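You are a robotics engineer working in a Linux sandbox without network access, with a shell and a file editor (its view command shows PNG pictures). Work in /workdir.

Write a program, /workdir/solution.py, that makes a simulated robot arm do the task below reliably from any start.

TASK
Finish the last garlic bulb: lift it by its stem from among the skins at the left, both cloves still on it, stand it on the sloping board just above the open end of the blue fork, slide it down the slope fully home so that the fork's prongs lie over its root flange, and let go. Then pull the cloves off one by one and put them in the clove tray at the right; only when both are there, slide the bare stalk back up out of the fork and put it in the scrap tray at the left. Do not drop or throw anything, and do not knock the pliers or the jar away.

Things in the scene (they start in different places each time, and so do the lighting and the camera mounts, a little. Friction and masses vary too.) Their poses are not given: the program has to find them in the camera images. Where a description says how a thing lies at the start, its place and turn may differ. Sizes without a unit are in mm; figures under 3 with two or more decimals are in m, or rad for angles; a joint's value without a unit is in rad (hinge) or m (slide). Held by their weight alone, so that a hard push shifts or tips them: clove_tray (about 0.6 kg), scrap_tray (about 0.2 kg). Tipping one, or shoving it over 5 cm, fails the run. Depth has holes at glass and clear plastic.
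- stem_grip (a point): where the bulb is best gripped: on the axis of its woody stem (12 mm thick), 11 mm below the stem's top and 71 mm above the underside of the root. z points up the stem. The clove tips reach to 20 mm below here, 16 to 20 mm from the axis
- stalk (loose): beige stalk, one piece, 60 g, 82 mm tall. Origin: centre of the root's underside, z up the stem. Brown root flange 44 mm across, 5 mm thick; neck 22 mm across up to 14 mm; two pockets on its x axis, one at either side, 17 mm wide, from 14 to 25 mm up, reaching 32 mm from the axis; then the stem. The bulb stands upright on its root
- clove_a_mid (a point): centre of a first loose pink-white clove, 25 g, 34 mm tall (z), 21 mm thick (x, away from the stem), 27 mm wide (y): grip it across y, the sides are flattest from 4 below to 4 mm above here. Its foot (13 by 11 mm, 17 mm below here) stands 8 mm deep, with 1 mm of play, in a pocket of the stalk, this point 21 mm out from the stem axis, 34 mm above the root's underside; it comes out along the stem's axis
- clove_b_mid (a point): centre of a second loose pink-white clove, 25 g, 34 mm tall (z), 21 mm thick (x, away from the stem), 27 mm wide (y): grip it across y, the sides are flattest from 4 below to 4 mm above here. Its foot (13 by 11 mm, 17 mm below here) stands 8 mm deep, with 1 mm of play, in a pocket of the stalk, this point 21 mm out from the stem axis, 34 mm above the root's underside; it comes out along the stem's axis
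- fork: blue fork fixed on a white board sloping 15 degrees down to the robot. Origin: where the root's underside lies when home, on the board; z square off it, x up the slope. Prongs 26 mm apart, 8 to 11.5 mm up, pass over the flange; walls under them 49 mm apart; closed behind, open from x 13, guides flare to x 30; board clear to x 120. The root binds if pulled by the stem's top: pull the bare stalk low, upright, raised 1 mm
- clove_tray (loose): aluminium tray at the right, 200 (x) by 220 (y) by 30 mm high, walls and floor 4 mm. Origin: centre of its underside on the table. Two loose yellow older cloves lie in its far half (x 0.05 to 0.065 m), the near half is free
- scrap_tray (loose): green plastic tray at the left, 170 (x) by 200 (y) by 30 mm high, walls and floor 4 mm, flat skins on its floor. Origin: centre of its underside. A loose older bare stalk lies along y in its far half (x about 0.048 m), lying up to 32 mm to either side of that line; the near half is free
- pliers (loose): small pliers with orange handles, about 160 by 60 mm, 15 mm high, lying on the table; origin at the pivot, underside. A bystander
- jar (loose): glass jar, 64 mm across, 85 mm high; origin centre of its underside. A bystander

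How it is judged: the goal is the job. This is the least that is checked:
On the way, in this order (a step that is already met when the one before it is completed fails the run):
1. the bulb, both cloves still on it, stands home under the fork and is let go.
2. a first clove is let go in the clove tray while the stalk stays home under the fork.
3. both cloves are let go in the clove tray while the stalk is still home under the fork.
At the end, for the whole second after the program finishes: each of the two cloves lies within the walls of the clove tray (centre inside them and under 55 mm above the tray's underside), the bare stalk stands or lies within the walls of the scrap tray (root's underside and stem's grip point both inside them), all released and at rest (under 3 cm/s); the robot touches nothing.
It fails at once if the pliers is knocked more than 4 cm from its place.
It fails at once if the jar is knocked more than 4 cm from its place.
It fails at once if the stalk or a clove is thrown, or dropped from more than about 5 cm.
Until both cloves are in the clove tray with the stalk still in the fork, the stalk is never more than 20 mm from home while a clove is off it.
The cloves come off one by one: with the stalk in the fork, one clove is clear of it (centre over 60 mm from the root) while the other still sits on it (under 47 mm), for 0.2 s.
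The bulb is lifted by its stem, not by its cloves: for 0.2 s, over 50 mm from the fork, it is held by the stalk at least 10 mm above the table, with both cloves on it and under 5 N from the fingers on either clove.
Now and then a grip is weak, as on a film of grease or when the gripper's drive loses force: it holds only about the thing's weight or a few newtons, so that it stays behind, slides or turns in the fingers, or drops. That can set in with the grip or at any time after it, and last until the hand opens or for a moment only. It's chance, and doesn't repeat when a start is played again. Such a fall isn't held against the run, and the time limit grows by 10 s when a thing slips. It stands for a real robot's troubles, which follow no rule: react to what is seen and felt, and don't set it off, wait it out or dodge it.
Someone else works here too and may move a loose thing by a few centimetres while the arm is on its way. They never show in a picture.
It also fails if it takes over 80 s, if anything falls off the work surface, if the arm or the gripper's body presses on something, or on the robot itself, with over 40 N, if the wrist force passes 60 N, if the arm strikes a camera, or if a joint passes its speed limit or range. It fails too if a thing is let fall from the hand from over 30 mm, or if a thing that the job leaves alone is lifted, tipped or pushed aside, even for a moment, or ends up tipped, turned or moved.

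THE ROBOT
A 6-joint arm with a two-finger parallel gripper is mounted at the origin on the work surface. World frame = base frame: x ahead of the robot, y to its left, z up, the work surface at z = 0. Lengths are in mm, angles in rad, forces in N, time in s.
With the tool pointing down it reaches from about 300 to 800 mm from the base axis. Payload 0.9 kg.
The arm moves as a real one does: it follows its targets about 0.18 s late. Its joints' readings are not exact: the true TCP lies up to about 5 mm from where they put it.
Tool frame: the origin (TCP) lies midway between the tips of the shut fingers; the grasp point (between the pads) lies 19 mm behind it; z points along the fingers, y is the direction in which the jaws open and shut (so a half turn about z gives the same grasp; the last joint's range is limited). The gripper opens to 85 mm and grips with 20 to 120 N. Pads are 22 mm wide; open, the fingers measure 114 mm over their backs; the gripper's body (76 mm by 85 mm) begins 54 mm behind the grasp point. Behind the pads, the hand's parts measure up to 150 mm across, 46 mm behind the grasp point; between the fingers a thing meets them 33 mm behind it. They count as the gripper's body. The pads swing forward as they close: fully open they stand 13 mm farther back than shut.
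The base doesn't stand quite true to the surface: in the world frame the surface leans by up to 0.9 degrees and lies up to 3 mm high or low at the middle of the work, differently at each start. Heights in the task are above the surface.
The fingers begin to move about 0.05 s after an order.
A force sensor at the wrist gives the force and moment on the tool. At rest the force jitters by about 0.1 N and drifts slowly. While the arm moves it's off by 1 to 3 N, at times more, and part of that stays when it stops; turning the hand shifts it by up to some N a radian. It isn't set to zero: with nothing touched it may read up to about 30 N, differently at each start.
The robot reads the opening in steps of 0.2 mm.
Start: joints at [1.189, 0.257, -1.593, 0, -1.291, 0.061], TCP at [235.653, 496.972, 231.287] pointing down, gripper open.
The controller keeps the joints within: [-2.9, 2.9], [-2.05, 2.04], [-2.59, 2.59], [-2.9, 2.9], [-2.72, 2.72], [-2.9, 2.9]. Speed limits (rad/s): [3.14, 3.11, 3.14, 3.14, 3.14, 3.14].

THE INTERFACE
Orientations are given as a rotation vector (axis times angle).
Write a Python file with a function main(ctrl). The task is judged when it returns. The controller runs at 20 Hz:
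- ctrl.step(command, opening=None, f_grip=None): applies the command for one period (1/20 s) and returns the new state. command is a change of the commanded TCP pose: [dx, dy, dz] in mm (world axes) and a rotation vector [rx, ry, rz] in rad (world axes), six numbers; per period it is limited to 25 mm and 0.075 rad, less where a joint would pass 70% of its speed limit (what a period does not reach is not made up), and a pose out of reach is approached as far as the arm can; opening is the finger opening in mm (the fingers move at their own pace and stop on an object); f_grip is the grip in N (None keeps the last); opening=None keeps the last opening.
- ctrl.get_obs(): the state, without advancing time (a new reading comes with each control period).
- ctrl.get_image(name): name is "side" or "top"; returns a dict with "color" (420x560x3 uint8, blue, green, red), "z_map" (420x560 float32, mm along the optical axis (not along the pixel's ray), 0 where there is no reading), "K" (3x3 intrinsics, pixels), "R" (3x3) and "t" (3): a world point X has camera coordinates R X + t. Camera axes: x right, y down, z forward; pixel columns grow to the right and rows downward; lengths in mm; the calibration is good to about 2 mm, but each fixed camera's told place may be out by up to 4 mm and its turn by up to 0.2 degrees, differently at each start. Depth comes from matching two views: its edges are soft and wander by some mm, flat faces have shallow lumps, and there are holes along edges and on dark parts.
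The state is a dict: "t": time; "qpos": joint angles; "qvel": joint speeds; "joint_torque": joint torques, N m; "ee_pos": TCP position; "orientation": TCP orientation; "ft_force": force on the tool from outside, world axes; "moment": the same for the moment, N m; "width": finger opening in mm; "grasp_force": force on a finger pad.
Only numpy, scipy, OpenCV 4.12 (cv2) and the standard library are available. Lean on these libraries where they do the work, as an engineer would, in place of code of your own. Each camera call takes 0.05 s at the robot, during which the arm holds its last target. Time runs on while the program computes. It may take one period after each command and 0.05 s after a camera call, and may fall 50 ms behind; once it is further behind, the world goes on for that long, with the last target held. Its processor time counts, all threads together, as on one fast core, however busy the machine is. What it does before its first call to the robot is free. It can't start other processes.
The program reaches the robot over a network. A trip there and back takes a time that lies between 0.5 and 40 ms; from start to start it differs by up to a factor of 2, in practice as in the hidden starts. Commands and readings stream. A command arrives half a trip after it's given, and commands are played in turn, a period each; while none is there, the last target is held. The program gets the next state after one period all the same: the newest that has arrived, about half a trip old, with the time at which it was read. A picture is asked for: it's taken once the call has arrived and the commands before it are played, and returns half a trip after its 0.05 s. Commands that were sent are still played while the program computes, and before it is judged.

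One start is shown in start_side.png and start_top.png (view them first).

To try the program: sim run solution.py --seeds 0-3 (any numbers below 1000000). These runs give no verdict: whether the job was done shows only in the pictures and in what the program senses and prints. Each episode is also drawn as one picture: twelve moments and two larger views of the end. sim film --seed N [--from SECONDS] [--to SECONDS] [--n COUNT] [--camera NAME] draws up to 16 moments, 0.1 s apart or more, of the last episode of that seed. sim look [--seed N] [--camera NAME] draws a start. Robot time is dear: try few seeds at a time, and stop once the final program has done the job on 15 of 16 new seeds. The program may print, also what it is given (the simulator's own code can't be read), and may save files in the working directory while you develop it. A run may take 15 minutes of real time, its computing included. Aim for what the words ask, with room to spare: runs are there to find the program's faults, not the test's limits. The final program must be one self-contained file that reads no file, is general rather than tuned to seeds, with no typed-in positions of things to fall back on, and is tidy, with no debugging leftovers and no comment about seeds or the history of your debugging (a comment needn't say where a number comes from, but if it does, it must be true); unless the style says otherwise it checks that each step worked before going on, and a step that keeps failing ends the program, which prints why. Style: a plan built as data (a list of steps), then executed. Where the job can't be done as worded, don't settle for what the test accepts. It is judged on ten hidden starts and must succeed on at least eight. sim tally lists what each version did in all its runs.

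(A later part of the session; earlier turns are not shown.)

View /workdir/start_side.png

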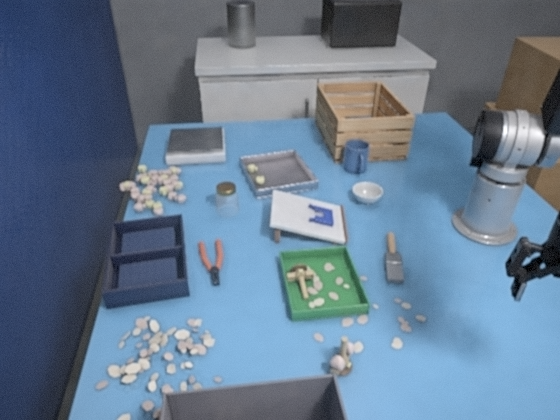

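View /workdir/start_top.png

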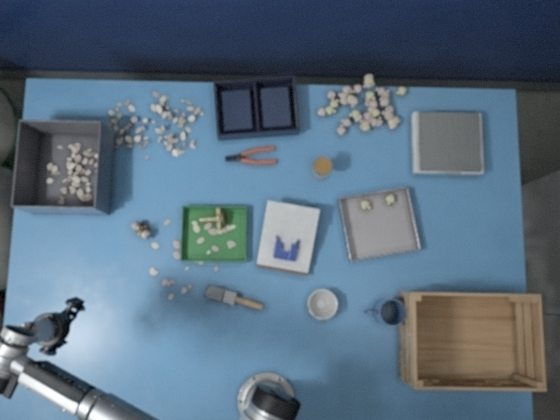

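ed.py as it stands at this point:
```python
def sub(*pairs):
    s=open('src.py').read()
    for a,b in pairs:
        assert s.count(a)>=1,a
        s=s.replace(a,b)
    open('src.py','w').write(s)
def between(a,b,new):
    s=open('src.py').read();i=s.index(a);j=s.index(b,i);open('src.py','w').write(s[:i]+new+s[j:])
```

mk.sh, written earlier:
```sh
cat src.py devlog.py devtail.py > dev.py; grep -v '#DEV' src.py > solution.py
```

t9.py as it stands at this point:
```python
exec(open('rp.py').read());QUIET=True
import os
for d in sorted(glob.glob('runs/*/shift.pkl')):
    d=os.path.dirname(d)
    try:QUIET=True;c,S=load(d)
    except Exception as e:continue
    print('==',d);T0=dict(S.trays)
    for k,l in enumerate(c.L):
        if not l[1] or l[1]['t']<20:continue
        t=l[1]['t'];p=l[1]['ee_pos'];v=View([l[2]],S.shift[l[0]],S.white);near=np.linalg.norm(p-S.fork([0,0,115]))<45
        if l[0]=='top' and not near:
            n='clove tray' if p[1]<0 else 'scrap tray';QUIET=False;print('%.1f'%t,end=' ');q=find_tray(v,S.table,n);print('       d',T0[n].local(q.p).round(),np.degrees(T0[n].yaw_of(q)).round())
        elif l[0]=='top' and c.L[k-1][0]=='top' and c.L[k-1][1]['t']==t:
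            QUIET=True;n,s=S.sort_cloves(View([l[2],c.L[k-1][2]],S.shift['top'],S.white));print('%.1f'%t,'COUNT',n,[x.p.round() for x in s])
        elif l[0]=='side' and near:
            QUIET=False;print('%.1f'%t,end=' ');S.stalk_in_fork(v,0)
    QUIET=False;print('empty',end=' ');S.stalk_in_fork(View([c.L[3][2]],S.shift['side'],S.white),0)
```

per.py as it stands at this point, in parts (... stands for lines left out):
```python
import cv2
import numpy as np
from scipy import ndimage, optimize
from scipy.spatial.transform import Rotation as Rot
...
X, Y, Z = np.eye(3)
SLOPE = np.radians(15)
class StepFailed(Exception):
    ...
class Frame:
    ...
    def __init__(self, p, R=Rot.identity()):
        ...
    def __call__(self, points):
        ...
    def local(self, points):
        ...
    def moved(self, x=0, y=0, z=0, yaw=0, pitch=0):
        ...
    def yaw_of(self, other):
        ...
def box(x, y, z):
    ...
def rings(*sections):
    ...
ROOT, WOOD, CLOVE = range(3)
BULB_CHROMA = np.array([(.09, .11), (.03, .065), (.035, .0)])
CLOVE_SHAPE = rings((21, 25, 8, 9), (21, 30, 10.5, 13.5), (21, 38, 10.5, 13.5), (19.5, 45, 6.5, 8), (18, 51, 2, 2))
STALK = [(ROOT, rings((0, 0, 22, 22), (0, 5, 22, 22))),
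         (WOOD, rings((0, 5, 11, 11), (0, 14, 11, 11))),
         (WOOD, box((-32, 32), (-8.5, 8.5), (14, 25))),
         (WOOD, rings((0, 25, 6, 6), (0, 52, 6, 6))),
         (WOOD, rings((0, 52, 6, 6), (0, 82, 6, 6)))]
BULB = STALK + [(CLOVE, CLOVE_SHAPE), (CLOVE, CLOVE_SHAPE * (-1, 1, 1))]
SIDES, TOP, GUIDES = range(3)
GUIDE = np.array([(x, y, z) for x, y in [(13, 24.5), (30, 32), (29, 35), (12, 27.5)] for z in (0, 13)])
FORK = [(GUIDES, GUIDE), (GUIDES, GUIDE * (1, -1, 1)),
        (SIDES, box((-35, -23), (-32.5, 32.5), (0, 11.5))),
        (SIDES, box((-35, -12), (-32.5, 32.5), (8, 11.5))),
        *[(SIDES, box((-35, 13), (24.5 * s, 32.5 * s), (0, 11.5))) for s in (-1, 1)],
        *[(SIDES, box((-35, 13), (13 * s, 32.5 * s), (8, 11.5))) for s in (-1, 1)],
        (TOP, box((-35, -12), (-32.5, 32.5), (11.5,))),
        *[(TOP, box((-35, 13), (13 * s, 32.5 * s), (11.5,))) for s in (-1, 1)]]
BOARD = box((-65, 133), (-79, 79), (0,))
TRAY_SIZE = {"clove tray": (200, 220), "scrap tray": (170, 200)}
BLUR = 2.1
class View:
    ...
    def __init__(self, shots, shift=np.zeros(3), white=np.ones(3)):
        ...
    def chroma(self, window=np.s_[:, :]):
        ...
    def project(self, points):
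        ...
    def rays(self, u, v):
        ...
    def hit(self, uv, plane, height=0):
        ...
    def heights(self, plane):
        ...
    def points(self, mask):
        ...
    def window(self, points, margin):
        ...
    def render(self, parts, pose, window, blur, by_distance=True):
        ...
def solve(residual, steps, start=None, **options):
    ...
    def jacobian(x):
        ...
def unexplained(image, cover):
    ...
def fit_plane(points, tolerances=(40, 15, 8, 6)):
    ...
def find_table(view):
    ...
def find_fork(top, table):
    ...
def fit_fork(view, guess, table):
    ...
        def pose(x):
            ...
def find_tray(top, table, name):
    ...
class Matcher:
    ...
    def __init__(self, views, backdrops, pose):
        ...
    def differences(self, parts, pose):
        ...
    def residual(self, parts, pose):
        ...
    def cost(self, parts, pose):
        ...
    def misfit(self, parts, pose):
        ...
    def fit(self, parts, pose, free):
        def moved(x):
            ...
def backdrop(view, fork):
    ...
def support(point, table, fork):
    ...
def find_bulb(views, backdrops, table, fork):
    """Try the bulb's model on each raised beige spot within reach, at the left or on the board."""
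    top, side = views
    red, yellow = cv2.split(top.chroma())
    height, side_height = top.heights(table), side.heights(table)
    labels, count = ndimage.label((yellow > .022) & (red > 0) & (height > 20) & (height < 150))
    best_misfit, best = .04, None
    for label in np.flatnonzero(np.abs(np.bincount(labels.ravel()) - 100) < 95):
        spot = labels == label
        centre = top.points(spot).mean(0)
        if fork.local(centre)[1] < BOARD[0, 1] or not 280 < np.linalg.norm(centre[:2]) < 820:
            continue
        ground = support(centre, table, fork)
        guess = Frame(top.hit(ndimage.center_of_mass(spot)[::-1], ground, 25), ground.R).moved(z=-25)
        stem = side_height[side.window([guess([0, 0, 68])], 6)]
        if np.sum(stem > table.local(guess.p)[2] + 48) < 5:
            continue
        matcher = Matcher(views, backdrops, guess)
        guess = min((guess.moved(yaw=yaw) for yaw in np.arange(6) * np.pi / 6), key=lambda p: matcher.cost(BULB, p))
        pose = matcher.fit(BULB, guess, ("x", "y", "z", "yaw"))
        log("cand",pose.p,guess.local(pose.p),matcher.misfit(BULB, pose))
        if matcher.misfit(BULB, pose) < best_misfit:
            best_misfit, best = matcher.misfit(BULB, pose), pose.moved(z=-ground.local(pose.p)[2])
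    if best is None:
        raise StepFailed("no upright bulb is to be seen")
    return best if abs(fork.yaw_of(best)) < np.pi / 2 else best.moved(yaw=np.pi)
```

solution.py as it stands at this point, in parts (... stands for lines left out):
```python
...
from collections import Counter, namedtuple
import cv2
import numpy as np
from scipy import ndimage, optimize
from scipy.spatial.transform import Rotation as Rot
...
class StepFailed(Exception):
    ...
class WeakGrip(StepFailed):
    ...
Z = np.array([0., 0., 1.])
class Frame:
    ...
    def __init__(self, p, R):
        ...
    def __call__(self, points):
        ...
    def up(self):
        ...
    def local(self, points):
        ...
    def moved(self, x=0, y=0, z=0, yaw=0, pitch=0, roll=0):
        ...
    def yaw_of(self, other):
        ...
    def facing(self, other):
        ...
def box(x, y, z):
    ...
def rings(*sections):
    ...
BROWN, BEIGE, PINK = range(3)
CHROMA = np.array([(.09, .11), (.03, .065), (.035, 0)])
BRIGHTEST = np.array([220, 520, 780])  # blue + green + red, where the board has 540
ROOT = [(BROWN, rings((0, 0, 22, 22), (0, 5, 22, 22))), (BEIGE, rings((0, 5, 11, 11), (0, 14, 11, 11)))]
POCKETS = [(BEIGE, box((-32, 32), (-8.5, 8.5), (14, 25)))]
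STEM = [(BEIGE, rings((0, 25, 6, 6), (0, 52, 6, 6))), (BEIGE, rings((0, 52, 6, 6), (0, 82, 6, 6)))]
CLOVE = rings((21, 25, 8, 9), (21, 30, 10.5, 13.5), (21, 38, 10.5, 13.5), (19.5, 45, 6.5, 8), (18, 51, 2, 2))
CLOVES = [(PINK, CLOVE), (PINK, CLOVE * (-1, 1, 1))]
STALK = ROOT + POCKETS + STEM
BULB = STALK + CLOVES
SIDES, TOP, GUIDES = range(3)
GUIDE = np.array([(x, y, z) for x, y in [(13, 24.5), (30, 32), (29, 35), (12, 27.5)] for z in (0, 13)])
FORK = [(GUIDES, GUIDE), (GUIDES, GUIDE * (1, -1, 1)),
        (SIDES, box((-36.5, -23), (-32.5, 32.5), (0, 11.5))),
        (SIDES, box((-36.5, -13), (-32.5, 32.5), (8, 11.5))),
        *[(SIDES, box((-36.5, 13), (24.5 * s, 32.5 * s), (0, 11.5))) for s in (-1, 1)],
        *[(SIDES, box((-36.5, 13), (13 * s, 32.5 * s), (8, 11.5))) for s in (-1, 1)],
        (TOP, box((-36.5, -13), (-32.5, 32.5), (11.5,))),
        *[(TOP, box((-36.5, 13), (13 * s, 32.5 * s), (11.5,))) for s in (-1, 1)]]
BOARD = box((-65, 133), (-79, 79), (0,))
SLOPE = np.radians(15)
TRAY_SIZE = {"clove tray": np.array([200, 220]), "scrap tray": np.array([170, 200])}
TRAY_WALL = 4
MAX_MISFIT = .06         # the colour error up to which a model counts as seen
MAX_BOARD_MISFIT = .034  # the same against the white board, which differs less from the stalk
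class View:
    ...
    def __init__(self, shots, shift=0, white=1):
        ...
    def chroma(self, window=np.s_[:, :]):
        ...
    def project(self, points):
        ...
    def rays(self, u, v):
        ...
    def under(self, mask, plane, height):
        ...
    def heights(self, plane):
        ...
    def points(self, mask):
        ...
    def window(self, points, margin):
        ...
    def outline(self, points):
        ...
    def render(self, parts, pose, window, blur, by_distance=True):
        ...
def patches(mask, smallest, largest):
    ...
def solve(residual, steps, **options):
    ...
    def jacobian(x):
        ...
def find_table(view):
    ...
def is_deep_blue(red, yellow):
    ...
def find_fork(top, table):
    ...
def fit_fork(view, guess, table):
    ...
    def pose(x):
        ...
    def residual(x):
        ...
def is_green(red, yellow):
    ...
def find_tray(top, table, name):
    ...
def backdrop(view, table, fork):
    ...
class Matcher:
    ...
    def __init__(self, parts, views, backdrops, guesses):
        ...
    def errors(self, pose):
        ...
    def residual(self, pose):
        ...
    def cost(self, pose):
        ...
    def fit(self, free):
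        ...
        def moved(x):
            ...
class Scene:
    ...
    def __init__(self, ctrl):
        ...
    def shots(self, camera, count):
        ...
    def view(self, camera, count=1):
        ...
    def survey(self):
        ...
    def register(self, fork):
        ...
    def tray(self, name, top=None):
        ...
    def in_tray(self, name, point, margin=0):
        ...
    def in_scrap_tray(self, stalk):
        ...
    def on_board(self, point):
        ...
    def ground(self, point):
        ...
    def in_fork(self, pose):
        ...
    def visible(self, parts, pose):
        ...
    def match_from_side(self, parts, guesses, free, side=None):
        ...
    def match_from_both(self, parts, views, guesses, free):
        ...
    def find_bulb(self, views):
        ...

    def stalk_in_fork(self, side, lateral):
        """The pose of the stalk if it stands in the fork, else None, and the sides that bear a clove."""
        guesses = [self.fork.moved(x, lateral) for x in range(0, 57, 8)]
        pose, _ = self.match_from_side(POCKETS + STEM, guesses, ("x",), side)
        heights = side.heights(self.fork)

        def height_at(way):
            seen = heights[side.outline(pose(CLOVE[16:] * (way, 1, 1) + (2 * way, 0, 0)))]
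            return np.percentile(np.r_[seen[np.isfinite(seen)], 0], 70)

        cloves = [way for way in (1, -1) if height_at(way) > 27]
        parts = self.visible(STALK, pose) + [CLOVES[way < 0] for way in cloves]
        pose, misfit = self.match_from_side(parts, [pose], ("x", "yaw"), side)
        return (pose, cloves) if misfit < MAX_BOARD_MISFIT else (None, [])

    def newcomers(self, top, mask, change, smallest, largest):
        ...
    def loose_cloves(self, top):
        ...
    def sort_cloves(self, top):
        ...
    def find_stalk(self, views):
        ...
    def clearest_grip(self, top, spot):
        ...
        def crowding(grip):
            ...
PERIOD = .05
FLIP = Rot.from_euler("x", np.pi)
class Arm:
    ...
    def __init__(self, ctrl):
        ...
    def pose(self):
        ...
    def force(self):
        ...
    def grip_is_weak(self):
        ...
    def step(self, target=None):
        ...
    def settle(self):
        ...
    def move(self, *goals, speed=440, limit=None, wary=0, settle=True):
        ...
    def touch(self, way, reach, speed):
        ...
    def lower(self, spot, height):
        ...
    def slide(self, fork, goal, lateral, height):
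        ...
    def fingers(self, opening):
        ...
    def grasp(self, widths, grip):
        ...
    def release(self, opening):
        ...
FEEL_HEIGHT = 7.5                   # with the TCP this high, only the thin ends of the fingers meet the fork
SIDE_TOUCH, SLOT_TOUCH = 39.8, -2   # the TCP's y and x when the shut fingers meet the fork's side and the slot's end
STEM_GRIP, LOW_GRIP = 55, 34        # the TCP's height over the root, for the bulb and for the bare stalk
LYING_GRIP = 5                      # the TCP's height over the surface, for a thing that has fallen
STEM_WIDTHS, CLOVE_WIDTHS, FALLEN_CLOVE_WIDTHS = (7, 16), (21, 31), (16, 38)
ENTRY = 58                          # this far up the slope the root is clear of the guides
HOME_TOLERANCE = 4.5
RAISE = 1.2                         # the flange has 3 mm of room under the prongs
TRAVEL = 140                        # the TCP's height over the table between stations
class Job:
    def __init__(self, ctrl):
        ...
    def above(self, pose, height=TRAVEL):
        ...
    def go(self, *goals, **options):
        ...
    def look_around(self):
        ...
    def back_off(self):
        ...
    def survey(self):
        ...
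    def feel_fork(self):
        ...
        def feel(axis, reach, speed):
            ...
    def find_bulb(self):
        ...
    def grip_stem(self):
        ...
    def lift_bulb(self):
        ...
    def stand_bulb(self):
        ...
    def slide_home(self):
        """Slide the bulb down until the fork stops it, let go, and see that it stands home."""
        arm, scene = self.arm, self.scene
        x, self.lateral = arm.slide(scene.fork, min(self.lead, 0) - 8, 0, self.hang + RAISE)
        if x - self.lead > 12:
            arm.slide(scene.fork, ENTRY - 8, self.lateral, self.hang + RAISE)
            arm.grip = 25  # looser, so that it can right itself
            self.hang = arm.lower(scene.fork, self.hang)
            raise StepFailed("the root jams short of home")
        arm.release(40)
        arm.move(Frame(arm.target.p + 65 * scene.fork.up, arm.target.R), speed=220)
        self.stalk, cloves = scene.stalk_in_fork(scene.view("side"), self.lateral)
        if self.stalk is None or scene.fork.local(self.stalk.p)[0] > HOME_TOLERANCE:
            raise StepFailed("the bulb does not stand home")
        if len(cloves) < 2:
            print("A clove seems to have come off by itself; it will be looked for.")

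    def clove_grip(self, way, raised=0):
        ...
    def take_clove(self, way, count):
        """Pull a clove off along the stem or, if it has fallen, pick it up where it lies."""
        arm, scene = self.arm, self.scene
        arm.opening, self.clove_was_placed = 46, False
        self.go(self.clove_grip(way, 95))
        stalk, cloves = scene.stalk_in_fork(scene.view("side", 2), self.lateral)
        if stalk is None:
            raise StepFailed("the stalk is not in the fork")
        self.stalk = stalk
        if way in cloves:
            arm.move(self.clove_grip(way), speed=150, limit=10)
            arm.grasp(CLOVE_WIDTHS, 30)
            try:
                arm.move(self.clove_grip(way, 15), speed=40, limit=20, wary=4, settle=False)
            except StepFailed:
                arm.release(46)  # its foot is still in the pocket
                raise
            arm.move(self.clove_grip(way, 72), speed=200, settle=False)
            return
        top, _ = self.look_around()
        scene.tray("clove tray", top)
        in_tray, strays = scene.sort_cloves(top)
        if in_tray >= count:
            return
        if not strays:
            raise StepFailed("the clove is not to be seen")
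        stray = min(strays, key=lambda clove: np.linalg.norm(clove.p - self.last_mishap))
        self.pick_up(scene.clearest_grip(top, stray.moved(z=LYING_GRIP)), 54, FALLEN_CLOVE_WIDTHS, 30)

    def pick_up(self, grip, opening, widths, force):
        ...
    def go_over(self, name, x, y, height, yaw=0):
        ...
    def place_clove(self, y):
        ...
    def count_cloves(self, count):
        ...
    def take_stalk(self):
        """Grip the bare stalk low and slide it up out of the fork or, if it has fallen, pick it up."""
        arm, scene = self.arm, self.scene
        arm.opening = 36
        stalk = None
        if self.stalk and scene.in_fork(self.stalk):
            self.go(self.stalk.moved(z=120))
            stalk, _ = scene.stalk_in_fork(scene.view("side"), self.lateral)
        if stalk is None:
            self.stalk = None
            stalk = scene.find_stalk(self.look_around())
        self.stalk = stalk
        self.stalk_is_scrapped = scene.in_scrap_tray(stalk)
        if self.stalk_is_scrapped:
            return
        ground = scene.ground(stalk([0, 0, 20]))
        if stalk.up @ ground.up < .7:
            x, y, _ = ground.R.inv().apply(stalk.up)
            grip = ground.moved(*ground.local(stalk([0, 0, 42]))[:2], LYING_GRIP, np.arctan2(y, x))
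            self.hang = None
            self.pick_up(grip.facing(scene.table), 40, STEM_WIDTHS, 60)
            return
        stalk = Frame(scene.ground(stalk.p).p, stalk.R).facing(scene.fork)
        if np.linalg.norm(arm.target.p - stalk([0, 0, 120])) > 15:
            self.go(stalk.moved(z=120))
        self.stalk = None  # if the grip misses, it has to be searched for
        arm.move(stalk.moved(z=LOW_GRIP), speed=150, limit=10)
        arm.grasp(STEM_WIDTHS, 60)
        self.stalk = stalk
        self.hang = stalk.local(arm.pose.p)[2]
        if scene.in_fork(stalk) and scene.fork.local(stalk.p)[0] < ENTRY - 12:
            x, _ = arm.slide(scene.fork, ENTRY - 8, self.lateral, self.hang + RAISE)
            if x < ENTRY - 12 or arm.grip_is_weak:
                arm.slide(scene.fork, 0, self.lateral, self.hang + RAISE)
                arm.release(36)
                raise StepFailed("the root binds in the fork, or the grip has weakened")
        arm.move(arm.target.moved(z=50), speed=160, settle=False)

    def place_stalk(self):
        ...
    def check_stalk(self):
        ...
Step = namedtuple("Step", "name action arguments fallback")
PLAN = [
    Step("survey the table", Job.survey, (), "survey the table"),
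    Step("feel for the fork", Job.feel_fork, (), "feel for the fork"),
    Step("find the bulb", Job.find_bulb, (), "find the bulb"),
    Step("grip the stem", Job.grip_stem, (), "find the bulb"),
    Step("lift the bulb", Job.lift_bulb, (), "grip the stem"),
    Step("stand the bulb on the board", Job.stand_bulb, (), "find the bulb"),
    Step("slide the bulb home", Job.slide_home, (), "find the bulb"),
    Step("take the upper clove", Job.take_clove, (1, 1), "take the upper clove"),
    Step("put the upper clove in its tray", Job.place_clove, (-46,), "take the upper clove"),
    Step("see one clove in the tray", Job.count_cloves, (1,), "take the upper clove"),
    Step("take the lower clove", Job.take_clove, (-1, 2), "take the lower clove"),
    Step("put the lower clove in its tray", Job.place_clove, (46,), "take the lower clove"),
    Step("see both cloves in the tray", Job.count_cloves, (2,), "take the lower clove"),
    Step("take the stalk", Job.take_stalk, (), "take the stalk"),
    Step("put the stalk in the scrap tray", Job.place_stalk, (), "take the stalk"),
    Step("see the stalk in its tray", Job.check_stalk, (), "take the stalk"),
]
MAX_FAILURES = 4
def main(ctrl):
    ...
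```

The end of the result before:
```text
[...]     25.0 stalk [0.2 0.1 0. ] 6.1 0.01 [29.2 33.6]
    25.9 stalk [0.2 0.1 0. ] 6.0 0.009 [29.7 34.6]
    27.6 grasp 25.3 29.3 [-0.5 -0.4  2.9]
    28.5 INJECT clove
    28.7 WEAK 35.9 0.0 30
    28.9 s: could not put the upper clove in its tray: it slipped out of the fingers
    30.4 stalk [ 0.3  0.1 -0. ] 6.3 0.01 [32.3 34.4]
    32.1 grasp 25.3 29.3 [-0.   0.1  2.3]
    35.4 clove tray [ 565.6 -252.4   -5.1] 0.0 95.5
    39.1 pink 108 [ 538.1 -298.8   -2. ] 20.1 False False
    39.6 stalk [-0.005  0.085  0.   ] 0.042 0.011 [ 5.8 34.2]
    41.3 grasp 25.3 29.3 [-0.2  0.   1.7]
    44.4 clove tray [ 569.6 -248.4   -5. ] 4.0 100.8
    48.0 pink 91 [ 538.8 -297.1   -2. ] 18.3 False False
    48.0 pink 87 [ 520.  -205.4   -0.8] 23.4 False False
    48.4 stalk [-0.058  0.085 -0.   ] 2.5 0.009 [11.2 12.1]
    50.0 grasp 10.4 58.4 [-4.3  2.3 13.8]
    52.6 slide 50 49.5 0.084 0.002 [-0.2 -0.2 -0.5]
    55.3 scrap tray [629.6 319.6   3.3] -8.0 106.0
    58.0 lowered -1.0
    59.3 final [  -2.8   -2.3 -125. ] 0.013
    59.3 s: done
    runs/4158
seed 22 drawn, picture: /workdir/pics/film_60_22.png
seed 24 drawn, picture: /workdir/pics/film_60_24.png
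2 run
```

```bash
cd /workdir; cat > t11.py <<'E'
exec(open('rp.py').read());QUIET=True
import os
R={}
for d in sorted(glob.glob('runs/*/shift.pkl')):
    d=os.path.dirname(d)
    try:c,S=load(d)
    except Exception:continue
    for k,l in enumerate(c.L):
        if not l[1] or l[1]['t']<20 or l[0]!='side' or np.linalg.norm(l[1]['ee_pos']-S.fork([0,0,115]))>45:continue
        v=View([l[2]],S.shift['side'],S.white);P,cl=S.stalk_in_fork(v,0)
        if P is None:print('none',d,l[1]['t']);continue
        h=v.heights(S.fork)
        for way in(1,-1):
            for nm,pts in(('all',CLOVE[16:]),('top',CLOVE[32:]),('tip',CLOVE[48:]),('ball',rings((22,40,6,6),(21,46,5,5)))):
                s=h[v.outline(P(pts*(way,1,1)+(2*way,0,0)))];f=s[np.isfinite(s)]
                for q in(30,50,70):R.setdefault((nm,q,way in cl),[]).append(np.percentile(f,q) if len(f)>2 else np.nan)
                R.setdefault((nm,'low',way in cl),[]).append(-100*np.mean(s<18))
                R.setdefault((nm,'hi-lo',way in cl),[]).append(100*(np.mean(s>28)-np.mean(s<18)))
for (nm,q,p),a in R.items():
    if p:b=np.array(R[nm,q,False]);a=np.array(a);print(nm,q,'present',np.sort(a)[:4].round(),np.isnan(a).sum(),'absent',np.sort(b[np.isfinite(b)])[-4:].round(),np.isnan(b).sum(),len(a),len(b))
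E
python3 t11.py
```

```text
all 30 present [11. 12. 14. 16.] 0 absent [11. 11. 13. 13.] 0 138 84
all 50 present [22. 24. 25. 25.] 0 absent [18. 19. 19. 19.] 0 138 84
all 70 present [29. 29. 29. 30.] 0 absent [23. 23. 23. 25.] 0 138 84
all low present [-36. -32. -29. -27.] 0 absent [-47. -45. -43. -38.] 0 138 84
all hi-lo present [-1.  3.  9. 11.] 0 absent [-45. -38. -38. -32.] 0 138 84
top 30 present [10. 12. 13. 14.] 0 absent [ 7.  7.  9. 10.] 0 138 84
top 50 present [23. 24. 27. 28.] 0 absent [12. 14. 14. 16.] 0 138 84
top 70 present [32. 32. 33. 33.] 0 absent [20. 20. 21. 22.] 0 138 84
top low present [-36. -34. -30. -29.] 0 absent [-58. -57. -56. -43.] 0 138 84
top hi-lo present [ 7.  9.  9. 16.] 0 absent [-57. -56. -44. -43.] 0 138 84
tip 30 present [-9.  1.  5.  9.] 2 absent [5. 5. 6. 7.] 0 138 84
tip 50 present [-7. 16. 17. 17.] 2 absent [ 8.  8.  8. 11.] 0 138 84
tip 70 present [ 1. 25. 27. 27.] 2 absent [10. 11. 15. 17.] 0 138 84
tip low present [-48. -45. -40. -33.] 0 absent [-61. -58. -54. -26.] 0 138 84
tip hi-lo present [-33. -23. -19. -15.] 0 absent [-61. -58. -54. -26.] 0 138 84
ball 30 present [ 9. 14. 14. 17.] 0 absent [6. 7. 8. 8.] 0 138 84
ball 50 present [16. 22. 25. 27.] 0 absent [ 9. 10. 10. 11.] 0 138 84
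ball 70 present [29. 30. 31. 32.] 0 absent [13. 13. 14. 15.] 0 138 84
ball low present [-45. -36. -27. -27.] 0 absent [-68. -67. -50. -40.] 0 138 84
ball hi-lo present [-14.   8.   9.   9.] 0 absent [-68. -67. -50. -40.] 0 138 84
```

```bash
cd /workdir; python3 - <<'E'
from ed import *
between("        def height_at","        parts = self.visible(STALK",'''        def bears_clove(way):
            """Where a clove's upper half would be, depth shows either the clove or the board behind it."""
            seen = heights[side.outline(pose((CLOVE[CLOVE[:, 2] > 34] + (2, 0, 0)) * (way, 1, 1)))]
            return np.mean(seen > 28) - np.mean(seen < 18) > -.18

        cloves = [way for way in (1, -1) if bears_clove(way)]
''')
sub(("[height_at(1), height_at(-1)]","str(cloves)"),('scene.stalk_in_fork(scene.view("side", 2)','scene.stalk_in_fork(scene.view("side")'))
E
sh mk.sh; awk 'length>120{print FILENAME": "FNR}' solution.py; sed -n '/^class Scene/,$p' solution.py
```

```text
class Scene:
    """What is known of the table and the things on it, and the cameras that tell it."""

    def __init__(self, ctrl):
        self.ctrl = ctrl
        self.shift = {"top": 0, "side": 0}
        self.white = 1
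        self.table = self.fork = self.first_shots = self.first = None
        self.seen_fork, self.backdrops, self.trays = {}, {}, {}

    def shots(self, camera, count):
        return [self.ctrl.get_image(camera) for _ in range(count)]

    def view(self, camera, count=1):
        return View(self.shots(camera, count), self.shift[camera], self.white)

    def survey(self):
        """Find the table and the fork as well as the uncorrected cameras can."""
        self.first_shots = {"top": self.shots("top", 3), "side": self.shots("side", 2)}
        top = View(self.first_shots["top"])
        self.table = find_table(top)
        fork, board_colour = find_fork(top, self.table)
        self.white = board_colour / 180
        views = {camera: View(shots, 0, self.white) for camera, shots in self.first_shots.items()}
        drop = self.table.local(fork.p)[2] - find_table(views["side"]).local(fork.p)[2]
        self.seen_fork = {"top": fork, "side": fit_fork(views["side"], Frame(fork.p + drop * Z, fork.R), self.table)}
        self.backdrops = {camera: backdrop(view, self.table, self.seen_fork[camera])
                          for camera, view in views.items()}
        self.fork = Frame((fork.p + self.seen_fork["side"].p) / 2, fork.R)

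    def register(self, fork):
        """Shift both cameras so that they see the fork where it was felt."""
        shift = {camera: fork.p - seen.p for camera, seen in self.seen_fork.items()}
        if np.linalg.norm(fork.p - self.fork.p) > 20:
            raise StepFailed("the fork was felt too far from where it was seen")
        self.fork, self.shift = fork, shift
        self.table = Frame(self.table.p + shift["top"], self.table.R)
        self.first = [View(shots, shift[camera], self.white) for camera, shots in self.first_shots.items()]
        for name in TRAY_SIZE:
            self.tray(name, self.first[0])

    def tray(self, name, top=None):
        """Look for a tray."""
        self.trays[name] = find_tray(top or self.view("top"), self.table, name)
        return self.trays[name]

    def in_tray(self, name, point, margin=0):
        return np.all(np.abs(self.trays[name].local(point)[:2]) < TRAY_SIZE[name] / 2 - TRAY_WALL - margin)

    def in_scrap_tray(self, stalk):
        return all(self.in_tray("scrap tray", stalk([0, 0, z]), 4) for z in (0, 71))

    def on_board(self, point):
        x, y, _ = self.fork.local(point)
        return BOARD[0, 0] < x < BOARD[-1, 0] and BOARD[0, 1] < y < BOARD[-1, 1]

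    def ground(self, point):
        """The surface under a point, as a frame there."""
        if self.on_board(point):
            return self.fork.moved(*self.fork.local(point)[:2])
        floor = TRAY_WALL * any(self.in_tray(name, point) for name in self.trays)
        return self.table.moved(*self.table.local(point)[:2], floor)

    def in_fork(self, pose):
        """Whether a root standing here is in the fork, or in line with it just above its open end."""
        x, y, _ = self.fork.local(pose.p)
        return -10 < x < 70 and abs(y) < 14

    def visible(self, parts, pose):
        """A model without its root if the prongs hide that."""
        return parts[len(ROOT):] if self.in_fork(pose) and self.fork.local(pose.p)[0] < 25 else parts

    def match_from_side(self, parts, guesses, free, side=None):
        return Matcher(parts, [side or self.view("side")], [self.backdrops["side"]], guesses).fit(free)

    def match_from_both(self, parts, views, guesses, free):
        return Matcher(parts, views, [self.backdrops["top"], self.backdrops["side"]], guesses).fit(free)

    def find_bulb(self, views):
        """Try the upright bulb's model on each raised beige spot within reach, at the left or on the board."""
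        top, side = views
        red, yellow = cv2.split(top.chroma())
        height, side_height = top.heights(self.table), side.heights(self.table)
        found = []
        for spot in patches((yellow > .022) & (red > 0) & (height > 20) & (height < 150), 5, 200):
            centre = top.points(spot).mean(0)
            if self.fork.local(centre)[1] < BOARD[0, 1] or not 280 < np.linalg.norm(centre[:2]) < 820:
                continue
            guess = top.under(spot, self.ground(centre), 25)
            stem = side_height[side.window([guess([0, 0, 68])], 6)]
            if np.sum(stem > self.table.local(guess.p)[2] + 48) >= 5:
                turns = [guess.moved(yaw=yaw) for yaw in np.arange(6) * np.pi / 6]
                free = ("x", "y", "yaw") if self.on_board(centre) else ("x", "y", "z", "yaw")
                found.append(self.match_from_both(self.visible(BULB, guess), views, turns, free))
        pose, misfit = min(found, key=lambda pair: pair[1], default=(None, 1))
        if misfit > MAX_MISFIT:
            raise StepFailed("no upright bulb with both its cloves is to be seen")
        return pose.facing(self.fork)

    def stalk_in_fork(self, side, lateral):
        """The pose of the stalk if it stands in the fork, else None, and the sides that bear a clove."""
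        guesses = [self.fork.moved(x, lateral) for x in range(0, 57, 8)]
        pose, _ = self.match_from_side(POCKETS + STEM, guesses, ("x",), side)
        heights = side.heights(self.fork)

        def bears_clove(way):
            """Where a clove's upper half would be, depth shows either the clove or the board behind it."""
            seen = heights[side.outline(pose((CLOVE[CLOVE[:, 2] > 34] + (2, 0, 0)) * (way, 1, 1)))]
            return np.mean(seen > 28) - np.mean(seen < 18) > -.18

        cloves = [way for way in (1, -1) if bears_clove(way)]
        parts = self.visible(STALK, pose) + [CLOVES[way < 0] for way in cloves]
        pose, misfit = self.match_from_side(parts, [pose], ("x", "yaw"), side)
        return (pose, cloves) if misfit < MAX_BOARD_MISFIT else (None, [])

    def newcomers(self, top, mask, change, smallest, largest):
        """The patches of a mask, within reach, that have risen and changed colour; each with its ground."""
        first = self.first[0]
        gain = np.where((top.depth > 0) & (first.depth > 0), first.depth - top.depth, 0)
        arm = cv2.dilate(np.uint8(top.heights(self.table) > 140), np.ones((19, 19))) > 0
        recoloured = np.linalg.norm(cv2.GaussianBlur(top.chroma() - first.chroma(), (0, 0), 1), axis=2) > change
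        mask = mask & recoloured & (cv2.GaussianBlur(gain, (0, 0), 1.5) > 5) & ~arm
        found = [(patch, top.points(patch)) for patch in patches(mask, smallest, largest)]
        return [(patch, self.ground(points.mean(0))) for patch, points in found
                if len(points) and 300 < np.linalg.norm(points.mean(0)[:2]) < 800 and np.median(points[:, 2]) < 100]

    def loose_cloves(self, top):
        """A frame under each clove that is off the stalk: a pale low bump, redder than what is around it."""
        red, yellow = cv2.split(cv2.GaussianBlur(top.chroma(), (0, 0), 1))
        redder = cv2.morphologyEx(red, cv2.MORPH_TOPHAT, cv2.getStructuringElement(cv2.MORPH_ELLIPSE, (17, 17)))
        found = []
        for patch, ground in self.newcomers(top, (redder > .005) & (red > -.012) & (yellow < .025), .004, 12, 200):
            height = np.percentile(ground.local(top.points(patch))[:, 2], 85)
            spot = top.under(patch, ground, 15)
            on_stalk = np.linalg.norm(self.fork.local(spot.p)) < 38
            on_rim = self.in_tray("clove tray", spot.p, -12) and not self.in_tray("clove tray", spot.p, 3)
            near = ndimage.binary_dilation(patch, iterations=2)
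            too_colourful = yellow[near].max() > .04 or red[near].max() > .05
            if 11 < height < 45 and not (on_stalk or on_rim or too_colourful):
                found.append(spot)
        return found

    def sort_cloves(self, top):
        """How many loose cloves lie in their tray, and the frames under those that do not."""
        cloves = self.loose_cloves(top)
        strays = [clove for clove in cloves if not self.in_tray("clove tray", clove.p)]
        return len(cloves) - len(strays), strays

    def find_stalk(self, views):
        """The bare stalk's pose, wherever it has come to stand or lie."""
        top, _ = views
        scrap = self.tray("scrap tray", top)
        found = []
        red, yellow = cv2.split(top.chroma())
        for patch, ground in self.newcomers(top, (red > -.01) & (yellow > .022), .025, 20, 400):
            if self.in_tray("scrap tray", ground.p) and scrap.local(ground.p)[0] > 20:
                continue  # the older stalk's half
            if self.fork.local(ground.p)[1] < 2 * BOARD[0, 1]:
                continue  # too far to the right to have fallen there
            spot = top.under(patch, ground, 20)
            turns = [spot.moved(yaw=yaw) for yaw in np.arange(16) * np.pi / 8]
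            lying = [turn.moved(x=-back, z=22, pitch=np.radians(101)).moved(yaw=np.pi / 2)
                     for turn in turns for back in (14, 24)]
            found.append(self.match_from_both(STALK, views, turns[:8], ("x", "y", "yaw")))
            found.append(self.match_from_both(STALK, views, lying, ("x", "y", "z", "yaw", "pitch")))
        pose, misfit = min(found, key=lambda pair: pair[1], default=(None, 1))
        if misfit > MAX_MISFIT:
            raise StepFailed("the stalk is not to be seen")
        return pose

    def clearest_grip(self, top, spot):
        """Turn a grip over a fallen clove so that the hand meets least of what is around; lean it off the stem."""
        around = top.points(top.outline(spot(box((-90, 90), (-90, 90), (0, 60)))))
        around = np.vstack([around, self.fork(np.linspace((0, 0, 20), (0, 0, 90), 200))])

        def crowding(grip):
            x, y, z = grip.local(around).T
            x, y = np.abs(x), np.abs(y)
            fingers = (x < 15) & (y > 19) & (y < 46) & (z > 2)
            return np.sum(fingers | (x < 24) & (y < 75) & (z > 40))

        grip = min((spot.moved(yaw=yaw) for yaw in np.radians([0, 30, -30, 60, -60, 90])), key=crowding)
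        away = spot.p - self.fork.p
        if np.linalg.norm(away) > 65:
            return grip
        axis = np.cross(spot.up, away)
        return Frame(grip.p + 2 * spot.up, Rot.from_rotvec(.2 * axis / np.linalg.norm(axis)) * grip.R)


# ---------------------------------------------------------------- motion

PERIOD = .05
FLIP = Rot.from_euler("x", np.pi)


class Arm:
    """Moves the hand. A hand pose has its origin at the TCP, z back up the fingers and y across the jaws."""

    def __init__(self, ctrl):
        self.ctrl = ctrl
        self.state = ctrl.get_obs()
        self.target = self.pose
        self.zero = self.state["ft_force"]
        self.opening, self.grip = 85, 20
        self.held_width = None

    @property
    def pose(self):
        return Frame(self.state["ee_pos"], Rot.from_rotvec(self.state["orientation"]) * FLIP)

    @property
    def force(self):
        return self.state["ft_force"] - self.zero

    @property
    def grip_is_weak(self):
        return self.state["grasp_force"] < .55 * self.grip

    def step(self, target=None):
        target = target or self.target
        change = np.r_[target.p - self.target.p, (target.R * self.target.R.inv()).as_rotvec()]
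        self.state, self.target = self.ctrl.step(change, self.opening, self.grip), target
        if self.held_width and self.state["width"] < .55 * self.held_width:
            self.held_width = None
            raise StepFailed("it slipped out of the fingers")

    def settle(self):
        """Wait for the hand to stand still, and take the wrist force there as zero."""
        for count in range(14):
            before = self.state
            self.step()
            if count >= 2 and np.linalg.norm(self.state["ee_pos"] - before["ee_pos"]) < .25:
                break
        self.zero = (self.state["ft_force"] + before["ft_force"]) / 2

    def move(self, *goals, speed=440, limit=None, wary=0, settle=True):
        """Go through the goals with rounded corners.

        Fail if the wrist force passes `limit`, or if the grip weakens within the distance `wary` of the start.
        """
        start = last = self.target
        legs, end = [], 0
        for goal in goals:
            shift, turn = goal.p - last.p, (goal.R * last.R.inv()).as_rotvec()
            length, angle = np.linalg.norm(shift), np.linalg.norm(turn)
            twist = abs(turn[2] - np.arctan2(goal.p[1], goal.p[0]) + np.arctan2(last.p[1], last.p[0]))  # last joint
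            time = max(1.5 * length / speed, 1.5 * angle / 1.3, 1.5 * twist / 1.8,
                       np.sqrt(length / 280), np.sqrt(angle), PERIOD)
            begin = end - .4 * min(time, legs[-1][1]) if legs else 0
            legs.append((begin, time, shift, turn))
            last, end = goal, begin + time
        for now in np.arange(1, np.ceil(end / PERIOD) + 1) * PERIOD:
            p, R = start.p, start.R
            for begin, time, shift, turn in legs:
                s = np.clip((now - begin) / time, 0, 1)
                s = s * s * (3 - 2 * s)
                p, R = p + s * shift, Rot.from_rotvec(s * turn) * R
            self.step(Frame(p, R))
            if np.linalg.norm(self.pose.p - start.p) < wary and self.grip_is_weak:
                self.step(Frame(self.pose.p, self.target.R))
                raise WeakGrip("the grip has weakened")
            if limit and np.linalg.norm(self.force) > limit:
                self.step(Frame(self.pose.p + 5 * self.force / np.linalg.norm(self.force), self.target.R))
                self.settle()
                raise StepFailed("the hand met something on its way")
        if settle:
            self.settle()
            if np.linalg.norm(self.pose.p - last.p) > 4:  # the controller drops what a period does not reach
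                self.target = self.pose
                self.move(last, speed=60, limit=limit, settle=False)
                self.settle()

    def touch(self, way, reach, speed):
        """Advance until the wrist feels a surface and ease off it; return where the TCP was stopped, or None."""
        pushes = [-self.force @ way]
        count = max(1, round(reach / speed / PERIOD))
        for _ in range(count):
            self.step(Frame(self.target.p + way * reach / count, self.target.R))
            pushes.append(-self.force @ way)
            if pushes[-1] - np.median(pushes[-13:-1]) > 3:  # the sensor drifts, so it is the rise that tells
                stops = [self.pose.p]
                for _ in range(4):
                    self.step(Frame(stops[0] - 3 * way, self.target.R))
                    stops.append(self.pose.p)
                return max(stops, key=lambda p: p @ way)
        return None

    def lower(self, spot, height):
        """Lower what is held until it meets a spot, which is due with the TCP at a height over it.
< truncated lines 290-367 >
...               # how far the root hangs below the TCP
        self.lead = 0                   # how far the TCP is up the slope from the root
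        self.last_mishap = np.zeros(3)  # where the hand was when a step last failed
        self.lateral = 0                # the root's y in the fork
        self.bulb_was_sought = self.clove_was_placed = self.stalk_is_scrapped = False

    def above(self, pose, height=TRAVEL):
        """The same pose, moved straight up to at least the given height over the table."""
        return Frame(pose.p + Z * max(0, height - self.scene.table.local(pose.p)[2]), pose.R)

    def go(self, *goals, **options):
        """Rise to travelling height, cross over, and go down through the goals."""
        self.arm.move(self.above(self.arm.target), self.above(goals[0]), *goals, **options)

    def look_around(self):
        """Swing the arm away from the place where it was working, and return the views from top and side."""
        x, y, _ = self.arm.target.p
        bearing = -.35 if np.arctan2(y, x) > .3 else 1.
        self.arm.move(self.above(self.arm.target, 150), self.scene.table.moved(yaw=bearing).moved(x=450, z=230))
        return self.scene.view("top", 2), self.scene.view("side", 2)

    def back_off(self):
        """After a failure, free the fingers of anything between them and draw them back."""
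        arm = self.arm
        self.last_mishap, arm.grip = arm.pose.p, 20
        if arm.state["width"] > 3:
            arm.fingers(max(44, arm.opening))
        arm.move(arm.target.moved(z=np.clip(TRAVEL - arm.target.p[2], 0, 60)), speed=200)

    def survey(self):
        self.scene.survey()

    def feel_fork(self):
        """Touch the board, the fork's side and the end of its slot with the shut fingers."""
        arm, fork = self.arm, self.scene.fork

        def feel(axis, reach, speed):
            stop = arm.touch(-fork.R.apply(np.eye(3)[axis]), reach, speed)
            if stop is None:
                raise StepFailed("nothing was felt where the fork was seen")
            return fork.local(stop)[axis]

        arm.opening = 0
        arm.move(self.above(fork.moved(-8, 57, 60)), fork.moved(-8, 57, 11))
        fork = fork.moved(z=feel(2, 26, 8))
        arm.move(fork.moved(-8, 54, FEEL_HEIGHT), settle=False)
        fork = fork.moved(y=feel(1, 30, 18) - SIDE_TOUCH)
        arm.move(fork.moved(-4, 50, 34), fork.moved(11, 0, 34))
        arm.move(fork.moved(11, 0, FEEL_HEIGHT), speed=80, limit=8)
        fork = fork.moved(x=feel(0, 28, 14) - SLOT_TOUCH)
        arm.move(fork.moved(6, 0, 50), settle=False)
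        self.scene.register(fork)

    def find_bulb(self):
        """Use the pictures from the start the first time, and new ones after that."""
        scene = self.scene
        views, self.bulb_was_sought = (self.look_around() if self.bulb_was_sought else scene.first), True
        self.bulb = scene.find_bulb(views)

    def grip_stem(self):
        """Look again from above the bulb, then grip it with the jaws square to the line of its cloves."""
        arm, scene = self.arm, self.scene
        arm.opening = 44
        self.go(self.bulb.moved(z=125))
        now, misfit = scene.match_from_side(scene.visible(BULB, self.bulb), [self.bulb], ("x", "y", "yaw"))
        if np.linalg.norm(now.p - self.bulb.p) > 5 or misfit > MAX_MISFIT:
            raise StepFailed("the bulb has been moved")
        root = Frame(scene.ground(self.bulb.p).p, self.bulb.R)
        arm.move(root.moved(z=STEM_GRIP), speed=140, limit=10)
        arm.grasp(STEM_WIDTHS, 60)
        self.hang = root.local(arm.pose.p)[2]

    def lift_bulb(self):
        """Lift the bulb, unless it stands in the fork already; if the grip weakens, put it straight back."""
        arm = self.arm
        self.lead = 0
        if self.scene.in_fork(self.bulb):
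            arm.move(Frame(arm.target.p, self.scene.fork.R))
            return
        start = arm.target
        try:
            arm.move(start.moved(z=34), speed=70, wary=40, settle=False)
        except WeakGrip:
            arm.move(start, speed=40, limit=10)
            arm.release(44)
            raise

    def stand_bulb(self):
        """Stand the bulb on the board above the fork's open end, allowing for how it has shifted in the fingers.

        It is not let go there, for it could run down the slope by itself and shed a clove.
        """
        arm, scene = self.arm, self.scene
        if scene.in_fork(self.bulb):
            return
        entry = scene.fork.moved(ENTRY)
        self.go(entry.moved(z=STEM_GRIP + 26), speed=300)
        hand = arm.pose
        guesses = [hand.moved(pitch=pitch).moved(z=-self.hang) for pitch in (0, -.2, .2)]
        seen, _ = scene.match_from_side(ROOT + POCKETS + STEM[:1] + CLOVES, guesses, ("x", "z", "pitch"))
        pitch = np.clip((hand.R.inv() * seen.R).as_rotvec()[1], -.25, .25)
        if abs(pitch) > .1 and not arm.grip_is_weak:
            arm.move(arm.target.moved(pitch=-pitch))
        self.lead = np.clip(seen.local(hand.p)[0], -8, 8)
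        self.hang = arm.lower(entry, self.hang)

    def slide_home(self):
        """Slide the bulb down until the fork stops it, let go, and see that it stands home."""
        arm, scene = self.arm, self.scene
        x, self.lateral = arm.slide(scene.fork, min(self.lead, 0) - 8, 0, self.hang + RAISE)
        if x - self.lead > 12:
            arm.slide(scene.fork, ENTRY - 8, self.lateral, self.hang + RAISE)
            arm.grip = 25  # looser, so that it can right itself
            self.hang = arm.lower(scene.fork, self.hang)
            raise StepFailed("the root jams short of home")
        arm.release(40)
        arm.move(Frame(arm.target.p + 65 * scene.fork.up, arm.target.R), speed=220)
        self.stalk, cloves = scene.stalk_in_fork(scene.view("side"), self.lateral)
        if self.stalk is None or scene.fork.local(self.stalk.p)[0] > HOME_TOLERANCE:
            raise StepFailed("the bulb does not stand home")
        if len(cloves) < 2:
            print("A clove seems to have come off by itself; it will be looked for.")

    def clove_grip(self, way, raised=0):
        """The hand on the upper (1) or lower (-1) clove, leaning so that its knuckles miss the stem.

        On the lower clove it leans less and stands farther out, as the elbow is near its limit there.
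        """
        x, lean = (21.5, 10) if way > 0 else (-24, -4)
        return self.stalk.moved(x, z=34 + raised, pitch=np.radians(lean)).moved(z=-10)

    def take_clove(self, way, count):
        """Pull a clove off along the stem or, if it has fallen, pick it up where it lies."""
        arm, scene = self.arm, self.scene
        arm.opening, self.clove_was_placed = 46, False
        self.go(self.clove_grip(way, 95))
        stalk, cloves = scene.stalk_in_fork(scene.view("side"), self.lateral)
        if stalk is None:
            raise StepFailed("the stalk is not in the fork")
        self.stalk = stalk
        if way in cloves:
            arm.move(self.clove_grip(way), speed=150, limit=10)
            arm.grasp(CLOVE_WIDTHS, 30)
            try:
                arm.move(self.clove_grip(way, 15), speed=40, limit=20, wary=4, settle=False)
            except StepFailed:
                arm.release(46)  # its foot is still in the pocket
                raise
            arm.move(self.clove_grip(way, 72), speed=200, settle=False)
            return
        top, _ = self.look_around()
        scene.tray("clove tray", top)
        in_tray, strays = scene.sort_cloves(top)
        if in_tray >= count:
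            return
        if not strays:
            raise StepFailed("the clove is not to be seen")
        stray = min(strays, key=lambda clove: np.linalg.norm(clove.p - self.last_mishap))
        self.pick_up(scene.clearest_grip(top, stray.moved(z=LYING_GRIP)), 54, FALLEN_CLOVE_WIDTHS, 30)

    def pick_up(self, grip, opening, widths, force):
        """Pick up something that lies on the table or the board."""
        arm = self.arm
        arm.opening = opening
        self.go(grip.moved(z=45))
        arm.move(grip, speed=45, limit=6)
        arm.grasp(widths, force)
        arm.move(grip.moved(z=45), speed=120, settle=False)

    def go_over(self, name, x, y, height, yaw=0):
        """Go over a spot on a tray's floor, and look again from there in case the tray has been moved."""
        scene = self.scene
        spot = scene.trays[name].moved(x, y, TRAY_WALL, yaw)
        self.go(spot.moved(z=height), speed=360)
        now = scene.tray(name).moved(x, y, TRAY_WALL, yaw)
        if np.linalg.norm(now.p - spot.p) < 9:
            return spot
        self.arm.move(now.moved(z=height), speed=200)
        return now

    def place_clove(self, y):
        arm = self.arm
        if not arm.held_width:
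            return
        spot = self.go_over("clove tray", -48, y, 60)
        sunk = np.clip(4 * (arm.held_width - arm.state["width"]), 0, 10)  # a clove tapers towards its tip
        arm.move(spot.moved(z=12 + sunk), speed=110, limit=8)
        arm.release(arm.held_width + 16)
        self.clove_was_placed = True
        arm.move(spot.moved(z=60), speed=220, settle=False)

    def count_cloves(self, count):
        """From over the fork, see that the cloves lie in their tray.

        Cloves that touch look like one, so one that was felt in the hand until it was put there also counts,
        as long as none is seen elsewhere.
        """
        scene = self.scene
        self.go(self.clove_grip(-1, 95) if count == 1 else self.stalk.moved(z=120))
        in_tray, strays = scene.sort_cloves(scene.view("top", 2))
        if in_tray < count and (strays or not self.clove_was_placed):
            raise StepFailed("the clove is not in its tray")

    def take_stalk(self):
        """Grip the bare stalk low and slide it up out of the fork or, if it has fallen, pick it up."""
        arm, scene = self.arm, self.scene
        arm.opening = 36
        stalk = None
        if self.stalk and scene.in_fork(self.stalk):
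            self.go(self.stalk.moved(z=120))
            stalk, _ = scene.stalk_in_fork(scene.view("side"), self.lateral)
        if stalk is None:
            self.stalk = None
            stalk = scene.find_stalk(self.look_around())
        self.stalk = stalk
        self.stalk_is_scrapped = scene.in_scrap_tray(stalk)
        if self.stalk_is_scrapped:
            return
        ground = scene.ground(stalk([0, 0, 20]))
        if stalk.up @ ground.up < .7:
            x, y, _ = ground.R.inv().apply(stalk.up)
            grip = ground.moved(*ground.local(stalk([0, 0, 42]))[:2], LYING_GRIP, np.arctan2(y, x))
            self.hang = None
            self.pick_up(grip.facing(scene.table), 40, STEM_WIDTHS, 60)
            return
        stalk = Frame(scene.ground(stalk.p).p, stalk.R).facing(scene.fork)
        if np.linalg.norm(arm.target.p - stalk([0, 0, 120])) > 15:
            self.go(stalk.moved(z=120))
        self.stalk = None  # if the grip misses, it has to be searched for
        arm.move(stalk.moved(z=LOW_GRIP), speed=150, limit=10)
        arm.grasp(STEM_WIDTHS, 60)
        self.stalk = stalk
        self.hang = stalk.local(arm.pose.p)[2]
        if scene.in_fork(stalk) and scene.fork.local(stalk.p)[0] < ENTRY - 12:
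            x, _ = arm.slide(scene.fork, ENTRY - 8, self.lateral, self.hang + RAISE)
            if x < ENTRY - 12 or arm.grip_is_weak:
                arm.slide(scene.fork, 0, self.lateral, self.hang + RAISE)
                arm.release(36)
                raise StepFailed("the root binds in the fork, or the grip has weakened")
        arm.move(arm.target.moved(z=50), speed=160, settle=False)

    def place_stalk(self):
        """Put the stalk down in the scrap tray's free half, standing or lying as it is held."""
        arm = self.arm
        if self.stalk_is_scrapped:
            return
        self.stalk = None
        if self.hang:
            spot = self.go_over("scrap tray", -33, 0, self.hang + 48)
            arm.lower(spot, self.hang)
        else:
            spot = self.go_over("scrap tray", -33, 0, 60, np.pi / 2)
            arm.lower(spot, LYING_GRIP)
        arm.release(38)
        arm.move(spot.moved(z=125), speed=220)

    def check_stalk(self):
        """See that the stalk stands where it was put or, failing that, that it lies inside the tray."""
        scene = self.scene
        if not self.stalk_is_scrapped:
            stalk, misfit = scene.match_from_side(STALK, [self.arm.target.moved(z=-125)], ("x", "y", "yaw"))
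            if not self.hang or misfit > MAX_MISFIT:
                stalk = scene.find_stalk(self.look_around())
            if not scene.in_scrap_tray(stalk):
                raise StepFailed("the stalk is not inside its tray")


# ---------------------------------------------------------------- the plan

# After a failure the plan resumes at `fallback`; while something is still held, the failed step is tried again.
Step = namedtuple("Step", "name action arguments fallback")
PLAN = [
    Step("survey the table", Job.survey, (), "survey the table"),
    Step("feel for the fork", Job.feel_fork, (), "feel for the fork"),
    Step("find the bulb", Job.find_bulb, (), "find the bulb"),
    Step("grip the stem", Job.grip_stem, (), "find the bulb"),
    Step("lift the bulb", Job.lift_bulb, (), "grip the stem"),
    Step("stand the bulb on the board", Job.stand_bulb, (), "find the bulb"),
    Step("slide the bulb home", Job.slide_home, (), "find the bulb"),
    Step("take the upper clove", Job.take_clove, (1, 1), "take the upper clove"),
    Step("put the upper clove in its tray", Job.place_clove, (-46,), "take the upper clove"),
    Step("see one clove in the tray", Job.count_cloves, (1,), "take the upper clove"),
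    Step("take the lower clove", Job.take_clove, (-1, 2), "take the lower clove"),
    Step("put the lower clove in its tray", Job.place_clove, (46,), "take the lower clove"),
    Step("see both cloves in the tray", Job.count_cloves, (2,), "take the lower clove"),
    Step("take the stalk", Job.take_stalk, (), "take the stalk"),
    Step("put the stalk in the scrap tray", Job.place_stalk, (), "take the stalk"),
    Step("see the stalk in its tray", Job.check_stalk, (), "take the stalk"),
]
MAX_FAILURES = 4


def main(ctrl):
    job = Job(ctrl)
    names = [step.name for step in PLAN]
    failures = Counter()
    index = 0
    while index < len(PLAN):
        step = PLAN[index]
        try:
            step.action(job, *step.arguments)
            index += 1
        except StepFailed as failure:
            print(f"{job.arm.state['t']:.1f} s: could not {step.name}: {failure}")
            failures[step.name] += 1
            if failures[step.name] >= MAX_FAILURES:
                print(f"Giving up: '{step.name}' keeps failing.")
                return
            if not job.arm.held_width:
                job.back_off()
                index = names.index(step.fallback)
    print(f"{job.arm.state['t']:.1f} s: done")
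```

```bash
cd /workdir; python3 - <<'E'
from ed import *
sub(('''        if abs(pitch) > .1 and not arm.grip_is_weak:
            arm.move(arm.target.moved(pitch=-pitch))
        self.lead = np.clip(seen.local(hand.p)[0], -8, 8)
        self.hang = arm.lower(entry, self.hang)
''','''        turned, loose = abs(pitch) > .1, arm.grip_is_weak
        if turned and not loose:
            arm.move(arm.target.moved(pitch=-pitch))
        self.lead = np.clip(seen.local(hand.p)[0], -8, 8)
        self.hang = arm.lower(entry, self.hang)
        if turned and loose:  # only the flange's edge is down; the board turns it flat in the loose fingers
            flat = max(self.hang - 22 * abs(pitch) - 1, STEM_GRIP - 4)
            arm.move(entry.moved(z=flat), speed=12, limit=15)
            self.hang = entry.local(arm.pose.p)[2]
'''),
('''        if in_tray >= count:
            return
''','''        if in_tray >= count or not strays and scene.in_tray("clove tray", self.last_mishap, 15):
            self.clove_was_left_in_tray = True
            return
'''),("clove_was_placed","clove_was_left_in_tray"),
("so one that was felt in the hand until it was put there also counts,","so one that was felt in the hand until over the tray also counts,"),
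("no upright bulb with both its cloves is to be seen","no upright bulb is to be seen"),
("as the elbow is near its limit there","as the elbow can be near its limit there"),
('''        views, self.bulb_was_sought = (self.look_around() if self.bulb_was_sought else scene.first), True
''','''        views = self.look_around() if self.bulb_was_sought else scene.first
        self.bulb_was_sought = True
'''),
('''    def survey(self):
        self.scene.survey()''','''    def survey(self):
        """Take in the scene while the arm is still out of the way."""
        self.scene.survey()'''),
('''    def place_clove(self, y):
''','''    def place_clove(self, y):
        """Let the clove go just over the floor of the clove tray's free half."""
'''))
E
sh mk.sh; python3 -m py_compile solution.py; sim run solution.py --seeds 100-107
```

```text
seed 100: ran (54.87 s, 0.68 s of it while the program computed)
  peaks (forces smoothed over 0.04 s; joint_speed as a share of its limit): {'wrist_N': 29.64, 'joint_speed': 0.51}
  printed:
    53.5 s: done
seed 101: ran (65.03 s, 0.7 s of it while the program computed)
  peaks (forces smoothed over 0.04 s; joint_speed as a share of its limit): {'wrist_N': 31.95, 'joint_speed': 0.39}
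  printed:
    15.4 s: could not lift the bulb: the grip has weakened
    19.9 s: could not lift the bulb: the grip has weakened
    63.6 s: done
seed 102: ran (55.71 s, 0.68 s of it while the program computed)
  peaks (forces smoothed over 0.04 s; joint_speed as a share of its limit): {'wrist_N': 23.77, 'joint_speed': 0.57}
  printed:
    54.3 s: done
seed 103: ran (56.68 s, 0.73 s of it while the program computed)
  peaks (forces smoothed over 0.04 s; joint_speed as a share of its limit): {'wrist_N': 23.43, 'joint_speed': 0.42}
  printed:
    55.3 s: done
seed 104: ran (56.13 s, 0.68 s of it while the program computed)
  peaks (forces smoothed over 0.04 s; joint_speed as a share of its limit): {'wrist_N': 28.3, 'joint_speed': 0.58}
  printed:
    54.7 s: done
seed 105: ran (69.3 s, 0.7 s of it while the program computed)
  peaks (forces smoothed over 0.04 s; joint_speed as a share of its limit): {'wrist_N': 25.41, 'joint_speed': 0.43}
  printed:
    15.8 s: could not lift the bulb: the grip has weakened
    20.3 s: could not lift the bulb: the grip has weakened
    35.8 s: could not take the upper clove: the grip has weakened
    67.9 s: done
seed 106: ran (54.97 s, 0.69 s of it while the program computed)
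  peaks (forces smoothed over 0.04 s; joint_speed as a share of its limit): {'wrist_N': 20.96, 'joint_speed': 0.47}
  printed:
    53.6 s: done
seed 107: ran (57.5 s, 0.69 s of it while the program computed)
  peaks (forces smoothed over 0.04 s; joint_speed as a share of its limit): {'wrist_N': 24.55, 'joint_speed': 0.36}
  printed:
    56.1 s: done
seed 100 drawn, picture: /workdir/pics/film_68_100.png
seed 101 drawn, picture: /workdir/pics/film_68_101.png
seed 102 drawn, picture: /workdir/pics/film_68_102.png
seed 103 drawn, picture: /workdir/pics/film_68_103.png
seed 104 drawn, picture: /workdir/pics/film_68_104.png
seed 105 drawn, picture: /workdir/pics/film_68_105.png
seed 106 drawn, picture: /workdir/pics/film_68_106.png
seed 107 drawn, picture: /workdir/pics/film_68_107.png
8 run
```

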